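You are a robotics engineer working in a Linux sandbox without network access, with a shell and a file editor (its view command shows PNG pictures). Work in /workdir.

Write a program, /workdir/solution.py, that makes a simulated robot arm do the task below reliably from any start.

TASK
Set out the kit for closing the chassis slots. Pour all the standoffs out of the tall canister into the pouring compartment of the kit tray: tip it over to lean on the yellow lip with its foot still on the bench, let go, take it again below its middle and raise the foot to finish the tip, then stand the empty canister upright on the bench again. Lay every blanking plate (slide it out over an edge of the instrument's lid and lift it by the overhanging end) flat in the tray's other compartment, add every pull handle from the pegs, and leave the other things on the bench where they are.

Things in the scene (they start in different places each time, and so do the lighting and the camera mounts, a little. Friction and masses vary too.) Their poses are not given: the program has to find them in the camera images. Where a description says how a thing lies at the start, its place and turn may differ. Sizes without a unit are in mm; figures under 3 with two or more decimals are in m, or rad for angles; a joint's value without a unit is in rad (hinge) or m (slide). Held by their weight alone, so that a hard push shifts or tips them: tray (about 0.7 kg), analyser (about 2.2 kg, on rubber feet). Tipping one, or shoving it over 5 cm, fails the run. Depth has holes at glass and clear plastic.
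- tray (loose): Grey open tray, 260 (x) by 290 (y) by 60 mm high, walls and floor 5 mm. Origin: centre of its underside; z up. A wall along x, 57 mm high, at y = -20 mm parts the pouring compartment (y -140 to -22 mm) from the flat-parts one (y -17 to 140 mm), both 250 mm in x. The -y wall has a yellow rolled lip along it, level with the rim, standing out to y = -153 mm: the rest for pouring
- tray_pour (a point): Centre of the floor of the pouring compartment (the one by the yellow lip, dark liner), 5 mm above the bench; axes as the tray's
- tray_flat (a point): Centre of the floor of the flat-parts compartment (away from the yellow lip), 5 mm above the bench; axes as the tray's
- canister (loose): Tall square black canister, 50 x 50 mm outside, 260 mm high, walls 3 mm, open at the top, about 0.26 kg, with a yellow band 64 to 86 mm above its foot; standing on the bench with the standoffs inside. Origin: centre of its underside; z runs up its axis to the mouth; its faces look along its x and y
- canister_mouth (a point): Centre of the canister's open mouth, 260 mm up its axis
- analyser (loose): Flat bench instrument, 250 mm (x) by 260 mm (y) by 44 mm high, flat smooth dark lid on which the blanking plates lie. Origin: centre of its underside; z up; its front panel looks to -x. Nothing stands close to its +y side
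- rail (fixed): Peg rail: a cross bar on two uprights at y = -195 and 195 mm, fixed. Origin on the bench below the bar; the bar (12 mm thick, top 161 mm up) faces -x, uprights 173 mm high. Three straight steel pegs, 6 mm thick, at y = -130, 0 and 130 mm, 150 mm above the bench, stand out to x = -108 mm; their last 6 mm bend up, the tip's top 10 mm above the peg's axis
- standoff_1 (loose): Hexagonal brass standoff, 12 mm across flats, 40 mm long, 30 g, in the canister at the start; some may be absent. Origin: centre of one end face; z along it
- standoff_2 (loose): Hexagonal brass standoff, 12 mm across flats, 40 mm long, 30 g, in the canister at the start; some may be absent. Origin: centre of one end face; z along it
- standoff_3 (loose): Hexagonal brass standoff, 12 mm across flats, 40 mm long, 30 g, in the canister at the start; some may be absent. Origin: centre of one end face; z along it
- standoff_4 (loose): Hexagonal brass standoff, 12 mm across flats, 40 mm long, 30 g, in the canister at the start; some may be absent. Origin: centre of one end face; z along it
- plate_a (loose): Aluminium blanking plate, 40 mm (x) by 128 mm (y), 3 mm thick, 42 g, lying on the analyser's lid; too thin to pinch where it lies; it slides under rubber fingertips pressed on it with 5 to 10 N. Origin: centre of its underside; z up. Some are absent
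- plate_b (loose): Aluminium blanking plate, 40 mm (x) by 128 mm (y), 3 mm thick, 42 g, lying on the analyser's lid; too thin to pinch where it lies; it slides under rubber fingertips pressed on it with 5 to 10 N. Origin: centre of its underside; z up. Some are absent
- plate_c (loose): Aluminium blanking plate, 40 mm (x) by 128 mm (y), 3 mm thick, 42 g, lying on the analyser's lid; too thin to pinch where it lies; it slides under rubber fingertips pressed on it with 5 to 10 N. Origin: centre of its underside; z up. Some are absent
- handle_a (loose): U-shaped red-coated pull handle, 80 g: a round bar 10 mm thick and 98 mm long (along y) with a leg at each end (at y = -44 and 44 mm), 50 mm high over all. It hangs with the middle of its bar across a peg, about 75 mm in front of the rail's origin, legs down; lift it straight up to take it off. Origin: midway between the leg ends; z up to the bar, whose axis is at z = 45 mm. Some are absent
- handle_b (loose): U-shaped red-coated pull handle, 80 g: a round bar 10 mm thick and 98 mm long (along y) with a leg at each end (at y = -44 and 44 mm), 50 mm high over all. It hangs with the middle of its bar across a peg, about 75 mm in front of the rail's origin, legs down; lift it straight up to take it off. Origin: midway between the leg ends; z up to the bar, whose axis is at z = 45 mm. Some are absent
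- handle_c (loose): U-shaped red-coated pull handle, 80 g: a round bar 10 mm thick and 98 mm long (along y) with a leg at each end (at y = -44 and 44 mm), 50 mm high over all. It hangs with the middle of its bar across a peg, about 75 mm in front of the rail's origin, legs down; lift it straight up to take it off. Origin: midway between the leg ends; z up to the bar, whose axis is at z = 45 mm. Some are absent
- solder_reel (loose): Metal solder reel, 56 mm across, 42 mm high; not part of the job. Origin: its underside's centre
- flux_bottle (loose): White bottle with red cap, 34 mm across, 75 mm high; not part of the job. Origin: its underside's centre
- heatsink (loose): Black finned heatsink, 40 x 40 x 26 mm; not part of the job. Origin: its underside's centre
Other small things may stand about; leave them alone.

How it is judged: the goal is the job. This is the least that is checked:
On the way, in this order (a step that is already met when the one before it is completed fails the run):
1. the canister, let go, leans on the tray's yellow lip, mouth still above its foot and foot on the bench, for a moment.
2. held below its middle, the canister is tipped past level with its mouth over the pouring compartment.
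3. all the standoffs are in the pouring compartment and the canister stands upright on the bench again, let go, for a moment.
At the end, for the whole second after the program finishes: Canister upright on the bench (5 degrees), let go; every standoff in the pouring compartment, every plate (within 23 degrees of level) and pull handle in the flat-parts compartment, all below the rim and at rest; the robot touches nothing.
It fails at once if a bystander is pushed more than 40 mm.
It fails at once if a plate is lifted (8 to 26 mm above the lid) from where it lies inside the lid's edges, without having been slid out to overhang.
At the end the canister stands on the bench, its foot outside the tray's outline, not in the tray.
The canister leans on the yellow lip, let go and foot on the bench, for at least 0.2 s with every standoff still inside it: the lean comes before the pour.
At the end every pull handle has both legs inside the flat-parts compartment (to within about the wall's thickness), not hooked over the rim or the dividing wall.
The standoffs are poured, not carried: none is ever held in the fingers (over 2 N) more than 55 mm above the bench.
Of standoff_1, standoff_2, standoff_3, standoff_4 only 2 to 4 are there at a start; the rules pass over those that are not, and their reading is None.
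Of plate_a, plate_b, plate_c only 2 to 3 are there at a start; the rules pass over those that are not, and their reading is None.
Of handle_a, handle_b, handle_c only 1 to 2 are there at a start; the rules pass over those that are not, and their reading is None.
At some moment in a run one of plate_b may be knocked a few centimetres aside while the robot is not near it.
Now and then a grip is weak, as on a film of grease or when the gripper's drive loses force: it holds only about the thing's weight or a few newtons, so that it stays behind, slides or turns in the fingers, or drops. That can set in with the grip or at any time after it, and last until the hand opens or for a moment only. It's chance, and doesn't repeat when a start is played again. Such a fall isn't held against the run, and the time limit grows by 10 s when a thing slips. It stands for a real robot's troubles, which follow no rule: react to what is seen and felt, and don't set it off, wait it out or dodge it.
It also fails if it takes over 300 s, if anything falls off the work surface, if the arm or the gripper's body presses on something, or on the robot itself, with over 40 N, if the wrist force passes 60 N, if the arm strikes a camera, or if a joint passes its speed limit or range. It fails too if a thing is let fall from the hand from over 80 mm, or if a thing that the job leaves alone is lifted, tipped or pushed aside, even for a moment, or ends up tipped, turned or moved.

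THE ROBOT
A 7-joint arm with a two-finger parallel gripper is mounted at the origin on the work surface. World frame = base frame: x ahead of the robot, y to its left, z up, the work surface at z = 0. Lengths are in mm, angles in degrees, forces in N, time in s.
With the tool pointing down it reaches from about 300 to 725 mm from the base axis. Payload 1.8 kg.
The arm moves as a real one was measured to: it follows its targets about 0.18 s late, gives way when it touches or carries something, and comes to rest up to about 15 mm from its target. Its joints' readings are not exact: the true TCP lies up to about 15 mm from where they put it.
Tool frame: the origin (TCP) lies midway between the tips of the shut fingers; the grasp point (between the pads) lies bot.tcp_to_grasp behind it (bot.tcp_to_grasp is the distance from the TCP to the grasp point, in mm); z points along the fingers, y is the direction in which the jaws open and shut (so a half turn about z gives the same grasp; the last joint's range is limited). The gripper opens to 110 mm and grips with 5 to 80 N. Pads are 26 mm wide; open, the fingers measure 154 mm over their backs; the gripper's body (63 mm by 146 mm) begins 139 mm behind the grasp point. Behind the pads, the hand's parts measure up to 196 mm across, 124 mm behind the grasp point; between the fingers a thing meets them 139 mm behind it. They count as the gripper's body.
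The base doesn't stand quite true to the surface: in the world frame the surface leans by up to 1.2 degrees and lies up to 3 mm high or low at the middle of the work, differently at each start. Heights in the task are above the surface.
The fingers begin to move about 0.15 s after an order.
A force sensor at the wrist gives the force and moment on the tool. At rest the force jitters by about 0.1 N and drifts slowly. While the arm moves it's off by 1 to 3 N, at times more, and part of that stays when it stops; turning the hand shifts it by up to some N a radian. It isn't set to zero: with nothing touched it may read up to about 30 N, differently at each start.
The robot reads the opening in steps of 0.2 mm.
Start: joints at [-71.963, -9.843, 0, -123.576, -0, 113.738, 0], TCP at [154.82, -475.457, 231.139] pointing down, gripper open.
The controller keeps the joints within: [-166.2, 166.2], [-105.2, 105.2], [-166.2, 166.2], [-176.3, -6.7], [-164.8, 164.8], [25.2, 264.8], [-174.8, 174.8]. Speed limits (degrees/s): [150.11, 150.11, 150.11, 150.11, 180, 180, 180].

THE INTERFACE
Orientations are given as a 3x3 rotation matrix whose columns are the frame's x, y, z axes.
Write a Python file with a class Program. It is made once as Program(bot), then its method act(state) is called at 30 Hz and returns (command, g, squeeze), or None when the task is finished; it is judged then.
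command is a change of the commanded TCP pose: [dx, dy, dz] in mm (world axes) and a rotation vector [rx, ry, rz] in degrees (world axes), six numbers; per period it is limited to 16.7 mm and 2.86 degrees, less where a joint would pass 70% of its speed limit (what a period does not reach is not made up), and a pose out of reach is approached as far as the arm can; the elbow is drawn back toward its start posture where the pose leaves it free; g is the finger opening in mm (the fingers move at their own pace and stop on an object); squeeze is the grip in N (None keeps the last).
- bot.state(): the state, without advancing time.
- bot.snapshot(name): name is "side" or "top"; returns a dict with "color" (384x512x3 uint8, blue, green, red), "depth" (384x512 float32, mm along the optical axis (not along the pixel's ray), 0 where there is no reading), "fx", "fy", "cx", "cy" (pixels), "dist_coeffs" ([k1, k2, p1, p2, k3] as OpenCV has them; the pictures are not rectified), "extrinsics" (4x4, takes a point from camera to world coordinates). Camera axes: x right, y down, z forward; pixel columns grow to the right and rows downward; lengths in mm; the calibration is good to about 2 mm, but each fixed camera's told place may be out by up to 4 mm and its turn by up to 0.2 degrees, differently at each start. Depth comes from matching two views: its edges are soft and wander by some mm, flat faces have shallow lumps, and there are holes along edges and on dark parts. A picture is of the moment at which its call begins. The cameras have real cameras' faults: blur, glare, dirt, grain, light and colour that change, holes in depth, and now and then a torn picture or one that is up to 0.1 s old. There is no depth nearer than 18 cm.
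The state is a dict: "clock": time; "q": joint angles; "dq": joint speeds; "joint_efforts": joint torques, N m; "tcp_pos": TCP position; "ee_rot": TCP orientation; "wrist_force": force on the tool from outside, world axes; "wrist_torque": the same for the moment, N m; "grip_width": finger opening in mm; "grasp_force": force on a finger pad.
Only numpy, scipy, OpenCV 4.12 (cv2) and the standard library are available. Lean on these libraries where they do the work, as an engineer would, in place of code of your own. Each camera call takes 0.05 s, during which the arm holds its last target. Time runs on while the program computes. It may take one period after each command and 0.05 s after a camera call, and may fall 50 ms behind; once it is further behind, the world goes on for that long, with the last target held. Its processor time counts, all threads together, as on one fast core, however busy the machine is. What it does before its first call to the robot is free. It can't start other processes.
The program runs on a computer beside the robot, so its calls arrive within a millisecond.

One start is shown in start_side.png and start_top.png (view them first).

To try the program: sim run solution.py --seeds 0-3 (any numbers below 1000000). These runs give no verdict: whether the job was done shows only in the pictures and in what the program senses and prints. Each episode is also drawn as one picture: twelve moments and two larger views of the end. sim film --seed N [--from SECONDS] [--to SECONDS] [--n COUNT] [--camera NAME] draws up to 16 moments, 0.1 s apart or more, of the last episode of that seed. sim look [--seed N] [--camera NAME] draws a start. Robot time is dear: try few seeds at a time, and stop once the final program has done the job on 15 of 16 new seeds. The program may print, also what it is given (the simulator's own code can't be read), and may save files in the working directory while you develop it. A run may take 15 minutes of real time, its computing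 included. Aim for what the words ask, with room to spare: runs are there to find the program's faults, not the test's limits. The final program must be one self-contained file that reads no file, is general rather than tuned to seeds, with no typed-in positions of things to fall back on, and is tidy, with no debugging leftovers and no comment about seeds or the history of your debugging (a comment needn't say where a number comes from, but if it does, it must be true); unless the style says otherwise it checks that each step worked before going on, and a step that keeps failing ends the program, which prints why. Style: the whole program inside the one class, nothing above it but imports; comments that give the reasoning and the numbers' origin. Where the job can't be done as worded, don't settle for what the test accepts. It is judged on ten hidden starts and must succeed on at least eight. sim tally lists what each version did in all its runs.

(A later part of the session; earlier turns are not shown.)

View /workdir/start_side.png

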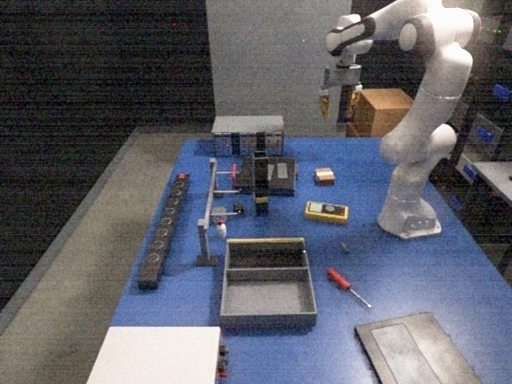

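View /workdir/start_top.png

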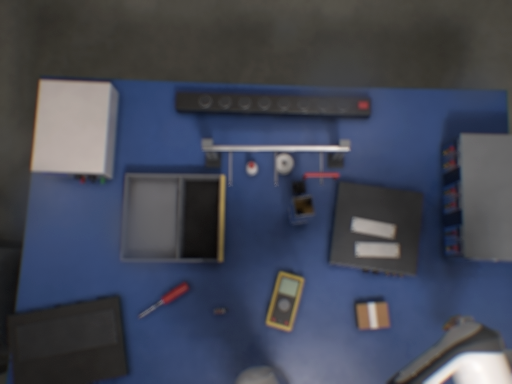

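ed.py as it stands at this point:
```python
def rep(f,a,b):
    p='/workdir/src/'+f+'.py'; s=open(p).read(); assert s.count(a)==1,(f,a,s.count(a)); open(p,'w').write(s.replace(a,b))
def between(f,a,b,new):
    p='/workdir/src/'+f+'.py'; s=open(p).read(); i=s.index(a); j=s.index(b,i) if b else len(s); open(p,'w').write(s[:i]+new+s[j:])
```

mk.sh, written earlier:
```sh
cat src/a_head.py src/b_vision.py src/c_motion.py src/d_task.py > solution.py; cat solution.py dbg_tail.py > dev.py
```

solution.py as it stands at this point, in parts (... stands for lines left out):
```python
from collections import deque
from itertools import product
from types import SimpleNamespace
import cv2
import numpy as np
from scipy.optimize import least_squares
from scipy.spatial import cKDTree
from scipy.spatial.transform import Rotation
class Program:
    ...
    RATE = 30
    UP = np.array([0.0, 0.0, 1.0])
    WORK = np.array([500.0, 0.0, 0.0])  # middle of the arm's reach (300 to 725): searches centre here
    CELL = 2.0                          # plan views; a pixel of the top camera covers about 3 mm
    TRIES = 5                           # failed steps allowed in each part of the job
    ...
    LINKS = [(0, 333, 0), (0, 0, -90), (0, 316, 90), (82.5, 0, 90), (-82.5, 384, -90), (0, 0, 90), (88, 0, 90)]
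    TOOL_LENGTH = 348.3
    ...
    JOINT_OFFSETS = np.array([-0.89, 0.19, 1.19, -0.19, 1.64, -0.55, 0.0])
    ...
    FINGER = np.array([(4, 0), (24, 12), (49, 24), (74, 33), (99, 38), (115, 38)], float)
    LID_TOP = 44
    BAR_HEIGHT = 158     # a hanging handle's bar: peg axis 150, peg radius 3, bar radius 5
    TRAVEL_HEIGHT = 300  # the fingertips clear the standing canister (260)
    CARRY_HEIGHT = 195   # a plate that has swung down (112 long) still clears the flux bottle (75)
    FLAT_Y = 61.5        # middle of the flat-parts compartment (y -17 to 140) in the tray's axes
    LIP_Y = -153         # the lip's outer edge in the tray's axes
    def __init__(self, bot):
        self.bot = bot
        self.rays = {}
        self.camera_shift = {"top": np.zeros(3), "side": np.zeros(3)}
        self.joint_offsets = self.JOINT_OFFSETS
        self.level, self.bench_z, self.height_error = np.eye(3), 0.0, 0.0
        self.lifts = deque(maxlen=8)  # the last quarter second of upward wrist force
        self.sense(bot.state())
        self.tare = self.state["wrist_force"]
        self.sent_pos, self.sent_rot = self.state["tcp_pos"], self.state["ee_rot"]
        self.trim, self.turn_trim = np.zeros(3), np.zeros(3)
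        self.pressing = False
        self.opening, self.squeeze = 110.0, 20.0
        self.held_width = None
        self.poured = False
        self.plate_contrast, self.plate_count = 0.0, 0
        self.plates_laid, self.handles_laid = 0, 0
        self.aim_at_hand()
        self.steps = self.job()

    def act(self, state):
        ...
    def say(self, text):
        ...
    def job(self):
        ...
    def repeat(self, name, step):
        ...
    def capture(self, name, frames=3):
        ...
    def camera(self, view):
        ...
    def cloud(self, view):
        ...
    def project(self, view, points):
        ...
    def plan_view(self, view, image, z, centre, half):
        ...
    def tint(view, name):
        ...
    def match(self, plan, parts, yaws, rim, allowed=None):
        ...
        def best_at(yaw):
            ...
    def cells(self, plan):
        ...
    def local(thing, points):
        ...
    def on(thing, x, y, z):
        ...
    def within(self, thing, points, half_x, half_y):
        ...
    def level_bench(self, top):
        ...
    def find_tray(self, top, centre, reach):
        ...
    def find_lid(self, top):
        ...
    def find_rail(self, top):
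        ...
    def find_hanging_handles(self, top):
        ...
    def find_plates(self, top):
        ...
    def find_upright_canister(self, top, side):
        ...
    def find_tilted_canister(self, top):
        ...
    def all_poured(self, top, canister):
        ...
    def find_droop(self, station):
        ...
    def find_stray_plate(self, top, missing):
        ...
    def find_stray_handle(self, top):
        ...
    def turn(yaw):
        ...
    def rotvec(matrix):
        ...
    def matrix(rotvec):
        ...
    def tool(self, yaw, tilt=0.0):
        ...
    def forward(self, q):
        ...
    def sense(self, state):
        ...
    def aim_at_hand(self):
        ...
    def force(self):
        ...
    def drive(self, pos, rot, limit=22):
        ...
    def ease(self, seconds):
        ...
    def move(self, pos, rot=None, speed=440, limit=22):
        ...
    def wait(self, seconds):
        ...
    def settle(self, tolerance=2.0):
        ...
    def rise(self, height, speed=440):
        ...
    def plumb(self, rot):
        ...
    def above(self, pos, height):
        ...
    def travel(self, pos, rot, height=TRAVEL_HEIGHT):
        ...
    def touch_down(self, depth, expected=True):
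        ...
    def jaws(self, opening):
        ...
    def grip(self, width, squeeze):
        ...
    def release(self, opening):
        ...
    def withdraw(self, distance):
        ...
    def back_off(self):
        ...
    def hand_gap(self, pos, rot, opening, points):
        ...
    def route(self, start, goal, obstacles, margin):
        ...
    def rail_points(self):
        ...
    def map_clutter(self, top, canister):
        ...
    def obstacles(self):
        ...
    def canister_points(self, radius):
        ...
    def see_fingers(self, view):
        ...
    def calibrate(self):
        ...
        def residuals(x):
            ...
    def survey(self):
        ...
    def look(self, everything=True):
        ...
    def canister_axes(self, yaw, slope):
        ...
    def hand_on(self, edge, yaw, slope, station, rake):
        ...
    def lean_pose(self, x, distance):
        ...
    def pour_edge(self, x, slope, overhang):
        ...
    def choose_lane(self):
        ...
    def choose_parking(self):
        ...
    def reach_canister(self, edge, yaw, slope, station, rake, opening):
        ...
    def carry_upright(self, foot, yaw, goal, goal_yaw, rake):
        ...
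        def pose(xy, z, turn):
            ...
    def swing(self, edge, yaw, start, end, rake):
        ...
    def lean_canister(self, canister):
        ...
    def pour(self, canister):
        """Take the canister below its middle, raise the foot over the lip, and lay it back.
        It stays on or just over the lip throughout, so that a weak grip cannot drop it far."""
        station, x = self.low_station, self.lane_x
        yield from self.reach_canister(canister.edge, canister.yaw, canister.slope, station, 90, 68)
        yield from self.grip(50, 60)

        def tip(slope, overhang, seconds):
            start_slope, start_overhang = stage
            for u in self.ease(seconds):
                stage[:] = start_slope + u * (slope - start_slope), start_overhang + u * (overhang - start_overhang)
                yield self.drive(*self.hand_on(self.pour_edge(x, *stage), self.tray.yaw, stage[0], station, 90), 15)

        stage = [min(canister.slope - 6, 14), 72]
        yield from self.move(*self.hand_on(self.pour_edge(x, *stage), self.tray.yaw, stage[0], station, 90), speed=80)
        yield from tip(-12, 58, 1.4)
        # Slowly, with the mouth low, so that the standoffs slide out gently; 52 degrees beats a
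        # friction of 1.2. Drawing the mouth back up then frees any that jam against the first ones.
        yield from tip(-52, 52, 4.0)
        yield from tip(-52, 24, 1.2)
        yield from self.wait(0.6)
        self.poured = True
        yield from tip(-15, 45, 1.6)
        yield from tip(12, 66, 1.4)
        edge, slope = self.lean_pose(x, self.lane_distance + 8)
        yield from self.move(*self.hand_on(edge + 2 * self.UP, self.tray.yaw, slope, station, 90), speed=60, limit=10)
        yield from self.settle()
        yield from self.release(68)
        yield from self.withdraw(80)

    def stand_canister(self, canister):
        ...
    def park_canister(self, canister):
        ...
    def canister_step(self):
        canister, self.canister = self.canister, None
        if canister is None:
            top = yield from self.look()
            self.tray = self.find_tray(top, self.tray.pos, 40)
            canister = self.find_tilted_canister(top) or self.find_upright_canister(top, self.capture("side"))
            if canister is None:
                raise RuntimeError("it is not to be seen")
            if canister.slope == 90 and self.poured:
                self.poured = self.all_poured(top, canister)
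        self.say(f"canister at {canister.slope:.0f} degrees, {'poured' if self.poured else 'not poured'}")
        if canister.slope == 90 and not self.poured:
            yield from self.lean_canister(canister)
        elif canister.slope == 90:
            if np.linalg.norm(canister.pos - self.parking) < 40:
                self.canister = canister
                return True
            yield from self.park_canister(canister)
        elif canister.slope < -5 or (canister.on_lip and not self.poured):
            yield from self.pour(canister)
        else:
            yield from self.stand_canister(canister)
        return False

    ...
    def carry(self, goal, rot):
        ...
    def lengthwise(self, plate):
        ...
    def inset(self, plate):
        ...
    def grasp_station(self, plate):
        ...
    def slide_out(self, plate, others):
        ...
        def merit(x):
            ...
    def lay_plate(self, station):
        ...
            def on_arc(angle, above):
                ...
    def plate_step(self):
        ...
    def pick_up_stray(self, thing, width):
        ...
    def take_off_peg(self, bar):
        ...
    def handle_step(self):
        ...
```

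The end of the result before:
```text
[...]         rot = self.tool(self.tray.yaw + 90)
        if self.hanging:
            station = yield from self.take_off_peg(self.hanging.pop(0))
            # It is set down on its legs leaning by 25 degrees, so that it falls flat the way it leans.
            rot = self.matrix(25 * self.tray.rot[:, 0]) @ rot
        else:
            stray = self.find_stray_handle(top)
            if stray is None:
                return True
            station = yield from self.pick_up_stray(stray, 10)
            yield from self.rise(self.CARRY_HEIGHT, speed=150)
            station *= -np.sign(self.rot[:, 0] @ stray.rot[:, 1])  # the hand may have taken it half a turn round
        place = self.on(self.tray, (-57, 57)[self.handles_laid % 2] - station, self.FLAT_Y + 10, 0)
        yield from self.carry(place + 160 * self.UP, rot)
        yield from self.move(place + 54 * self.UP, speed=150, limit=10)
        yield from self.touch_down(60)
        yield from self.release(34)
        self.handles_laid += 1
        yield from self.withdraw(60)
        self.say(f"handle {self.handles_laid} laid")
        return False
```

```bash
cd /workdir; python3 - <<'E'
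from ed import *
rep('d_task',"        station, x = self.low_station, self.lane_x\n","        if self.pours == 3:\n            raise RuntimeError(\"three pours have not put the standoffs in the tray\")\n        station, x = self.low_station, self.lane_x\n")
rep('d_task',"        self.poured = True\n","        self.poured, self.pours = True, self.pours + 1\n")
rep('a_head',"        self.poured = False\n","        self.poured, self.pours = False, 0\n")
rep('d_task',"        elif canister.slope < -5 or","        # With its mouth down in the tray after a slip, the pour is also the way to lay it back.\n        elif canister.slope < -5 or")
E
sh mk.sh; wc -l solution.py; cat > injA.py <<'E'

Dev = Program
class Program(Dev):
    n=0; d=None
    def canister_step(s):
        return True
        yield
    handle_step=canister_step
    def grip(s,w,q):
        yield from super().grip(w,q); s.n+=1; s.d=None
    def act(s,st):
        r=super().act(st)
        if r is None: return r
        c,g,q=r
        if s.held_width==40 and s.hand_pos[1]>150 and s.d is None: s.d=st['clock']
        if s.d and s.n<4 and st['clock']-s.d<(.2,.3,.45)[s.n-1]: g=39.6
        return c,g,q
E
cat dev.py injA.py > devA.py; (sim run devA.py --seeds 5 > oA.txt &  sim run solution.py --seeds 200-202 > o.txt; wait); cut -c1-150 oA.txt o.txt
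```

```text
1198 solution.py
seed 5: ran (124.09 s, 3.32 s of it while the program computed)
  peaks (forces smoothed over 0.04 s; joint_speed as a share of its limit): {'wrist_N': 13.8, 'joint_speed': 0.4}
  printed:
    TAG runs/r44984
       7.4 s  hand-eye fit from 4 views; top camera moved [-1.8 -1.3  2. ]   [wall 29, cam 14]
       7.4 s      handles (pos=[591.5 151.1 158. ] yaw=7.4 score=0.32)
       7.4 s      plates (pos=[ 432. -324.   47.] yaw=-11.6 score=0.76) (pos=[ 500. -364.   47.] yaw=-9.6 score=0.68) (pos=[ 364. -354.   47.] yaw=-0.
       7.4 s      upright (pos=[487.2  11.3   0. ] yaw=-13.4 slope=90.0)
       7.4 s  pouring at 0 mm along the lip with 31 mm of room   [wall 34, cam 14]
       7.4 s      tray [440. 304.   0.] 5 lid [ 436. -342.   44.] -7 park [310.  50.   0.] lane (0, 165, 75)
       7.4 s  found 3 plates and 1 handles   [wall 34, cam 14]
      12.6 s      touch z -0.4
      13.7 s      plates (pos=[ 364. -354.   47.] yaw=-0.0 score=0.73) (pos=[ 432. -324.   47.] yaw=-12.0 score=0.65) (pos=[ 500. -366.   47.] yaw=-9.
      18.8 s      touch z 48.5
      24.2 s      plates (pos=[ 370. -226.   47.] yaw=2.0 score=0.74) (pos=[ 434. -318.   47.] yaw=-11.6 score=0.57) (pos=[ 502. -358.   47.] yaw=-8.0
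      24.2 s      inset 23 station 49
      29.3 s      grip 37.2 force 18 z 34
      33.2 s      droop 75.0
      33.2 s  the plate has swung down by 75 degrees   [wall 104, cam 23]
      41.4 s      touch z 4.5
      42.7 s  plate 1 laid   [wall 128, cam 23]
      43.7 s      plates (pos=[ 472. -332.   47.] yaw=-16.8 score=0.67) (pos=[ 514. -370.   47.] yaw=-14.4 score=0.68)
      48.8 s      touch z 47.8
      53.7 s      plates (pos=[ 494. -244.   47.] yaw=-15.2 score=0.69) (pos=[ 516. -366.   47.] yaw=-12.8 score=0.64)
      53.7 s      inset 26 station 51
      58.5 s      grip 37.2 force 18 z 34
      62.6 s      droop 100.0
      62.6 s  the plate has swung down by 100 degrees   [wall 178, cam 30]
      68.4 s  plates: it slipped out of the fingers; trying again   [wall 197, cam 30]
      70.3 s      plates (pos=[ 514. -372.   47.] yaw=-14.4 score=0.72)
      75.3 s      touch z 47.7
      80.7 s      plates (pos=[ 538. -248.   47.] yaw=-12.8 score=0.69)
      80.7 s      inset 24 station 48
      85.8 s      grip 33.8 force 18 z 34
      90.2 s      droop 100.0
      90.2 s  the plate has swung down by 100 degrees   [wall 265, cam 40]
      99.1 s      touch z 4.0
     100.4 s  plate 2 laid   [wall 290, cam 40]
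     101.4 s      plates 
     102.7 s      plates 
     102.7 s      strayplate (pos=[382. 410.  20.] yaw=4.5 score=0.61)
     102.7 s  picking up what was dropped   [wall 301, cam 45]
     109.2 s      touch z 38.1
     110.0 s      grip 34.3 force 18 z 34
     112.5 s      droop 27.5
     112.5 s  the plate has swung down by 28 degrees   [wall 325, cam 47]
     118.7 s      touch z 9.4
     120.9 s      plates 
     122.5 s      plates 
     122.5 s      strayplate None
     122.5 s  finished   [wall 365, cam 54]
    maxerr 29.0 q [ -72.  -34.  -37. -153.  -41.   66.   -0.] [ 55.  27.  41. -73.  25. 147. 131.]
seed 5 drawn, picture: /workdir/pics/film_42_5.png
1 run
seed 200: ran (168.82 s, 4.11 s of it while the program computed)
  peaks (forces smoothed over 0.04 s; joint_speed as a share of its limit): {'wrist_N': 14.51, 'joint_speed': 0.49}
  printed:
       7.4 s  hand-eye fit from 4 views; top camera moved [-0.7  2.1  0.8]
       7.4 s  pouring at 0 mm along the lip with 33 mm of room
       7.4 s  found 3 plates and 1 handles
      12.8 s  canister at 90 degrees, not poured
      30.4 s  canister at 20 degrees, not poured
      51.5 s  canister at 19 degrees, poured
      72.5 s  canister at 90 degrees, poured
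      97.5 s  plate 1 laid
     123.2 s  plate 2 laid
     148.9 s  plate 3 laid
     164.6 s  handle 1 laid
     167.3 s  finished
seed 201: ran (185.07 s, 4.04 s of it while the program computed)
  peaks (forces smoothed over 0.04 s; joint_speed as a share of its limit): {'wrist_N': 14.01, 'joint_speed': 0.54}
  printed:
       7.4 s  hand-eye fit from 3 views; top camera moved [-2.7 -2.7  1.7]
       7.4 s  pouring at -70 mm along the lip with 32 mm of room
       7.4 s  found 3 plates and 2 handles
      13.0 s  canister at 90 degrees, not poured
      30.0 s  canister at 20 degrees, not poured
      35.4 s  the grip feels weak (6 of 60 N); taking it again
      52.3 s  canister at 19 degrees, poured
      73.6 s  canister at 90 degrees, poured
      99.4 s  plate 1 laid
     124.4 s  plate 2 laid
     149.4 s  plate 3 laid
     166.0 s  handle 1 laid
     180.8 s  handle 2 laid
     183.6 s  finished
seed 202: ran (170.29 s, 3.44 s of it while the program computed)
  peaks (forces smoothed over 0.04 s; joint_speed as a share of its limit): {'wrist_N': 11.89, 'joint_speed': 0.49}
  printed:
       7.4 s  hand-eye fit from 4 views; top camera moved [-3.2 -1.9  0.9]
       7.4 s  pouring at 30 mm along the lip with 2 mm of room
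       7.4 s  found 3 plates and 2 handles
      12.6 s  canister at 90 degrees, not poured
      29.5 s  canister at 19 degrees, not poured
      50.7 s  canister at 19 degrees, poured
      73.9 s  canister at 90 degrees, poured
      99.2 s  plate 1 laid
     124.5 s  plate 2 laid
     149.2 s  plate 3 laid
     165.8 s  handle 1 laid
     168.8 s  finished
seed 200 drawn, picture: /workdir/pics/film_45_200.png
seed 201 drawn, picture: /workdir/pics/film_45_201.png
seed 202 drawn, picture: /workdir/pics/film_45_202.png
3 run
```

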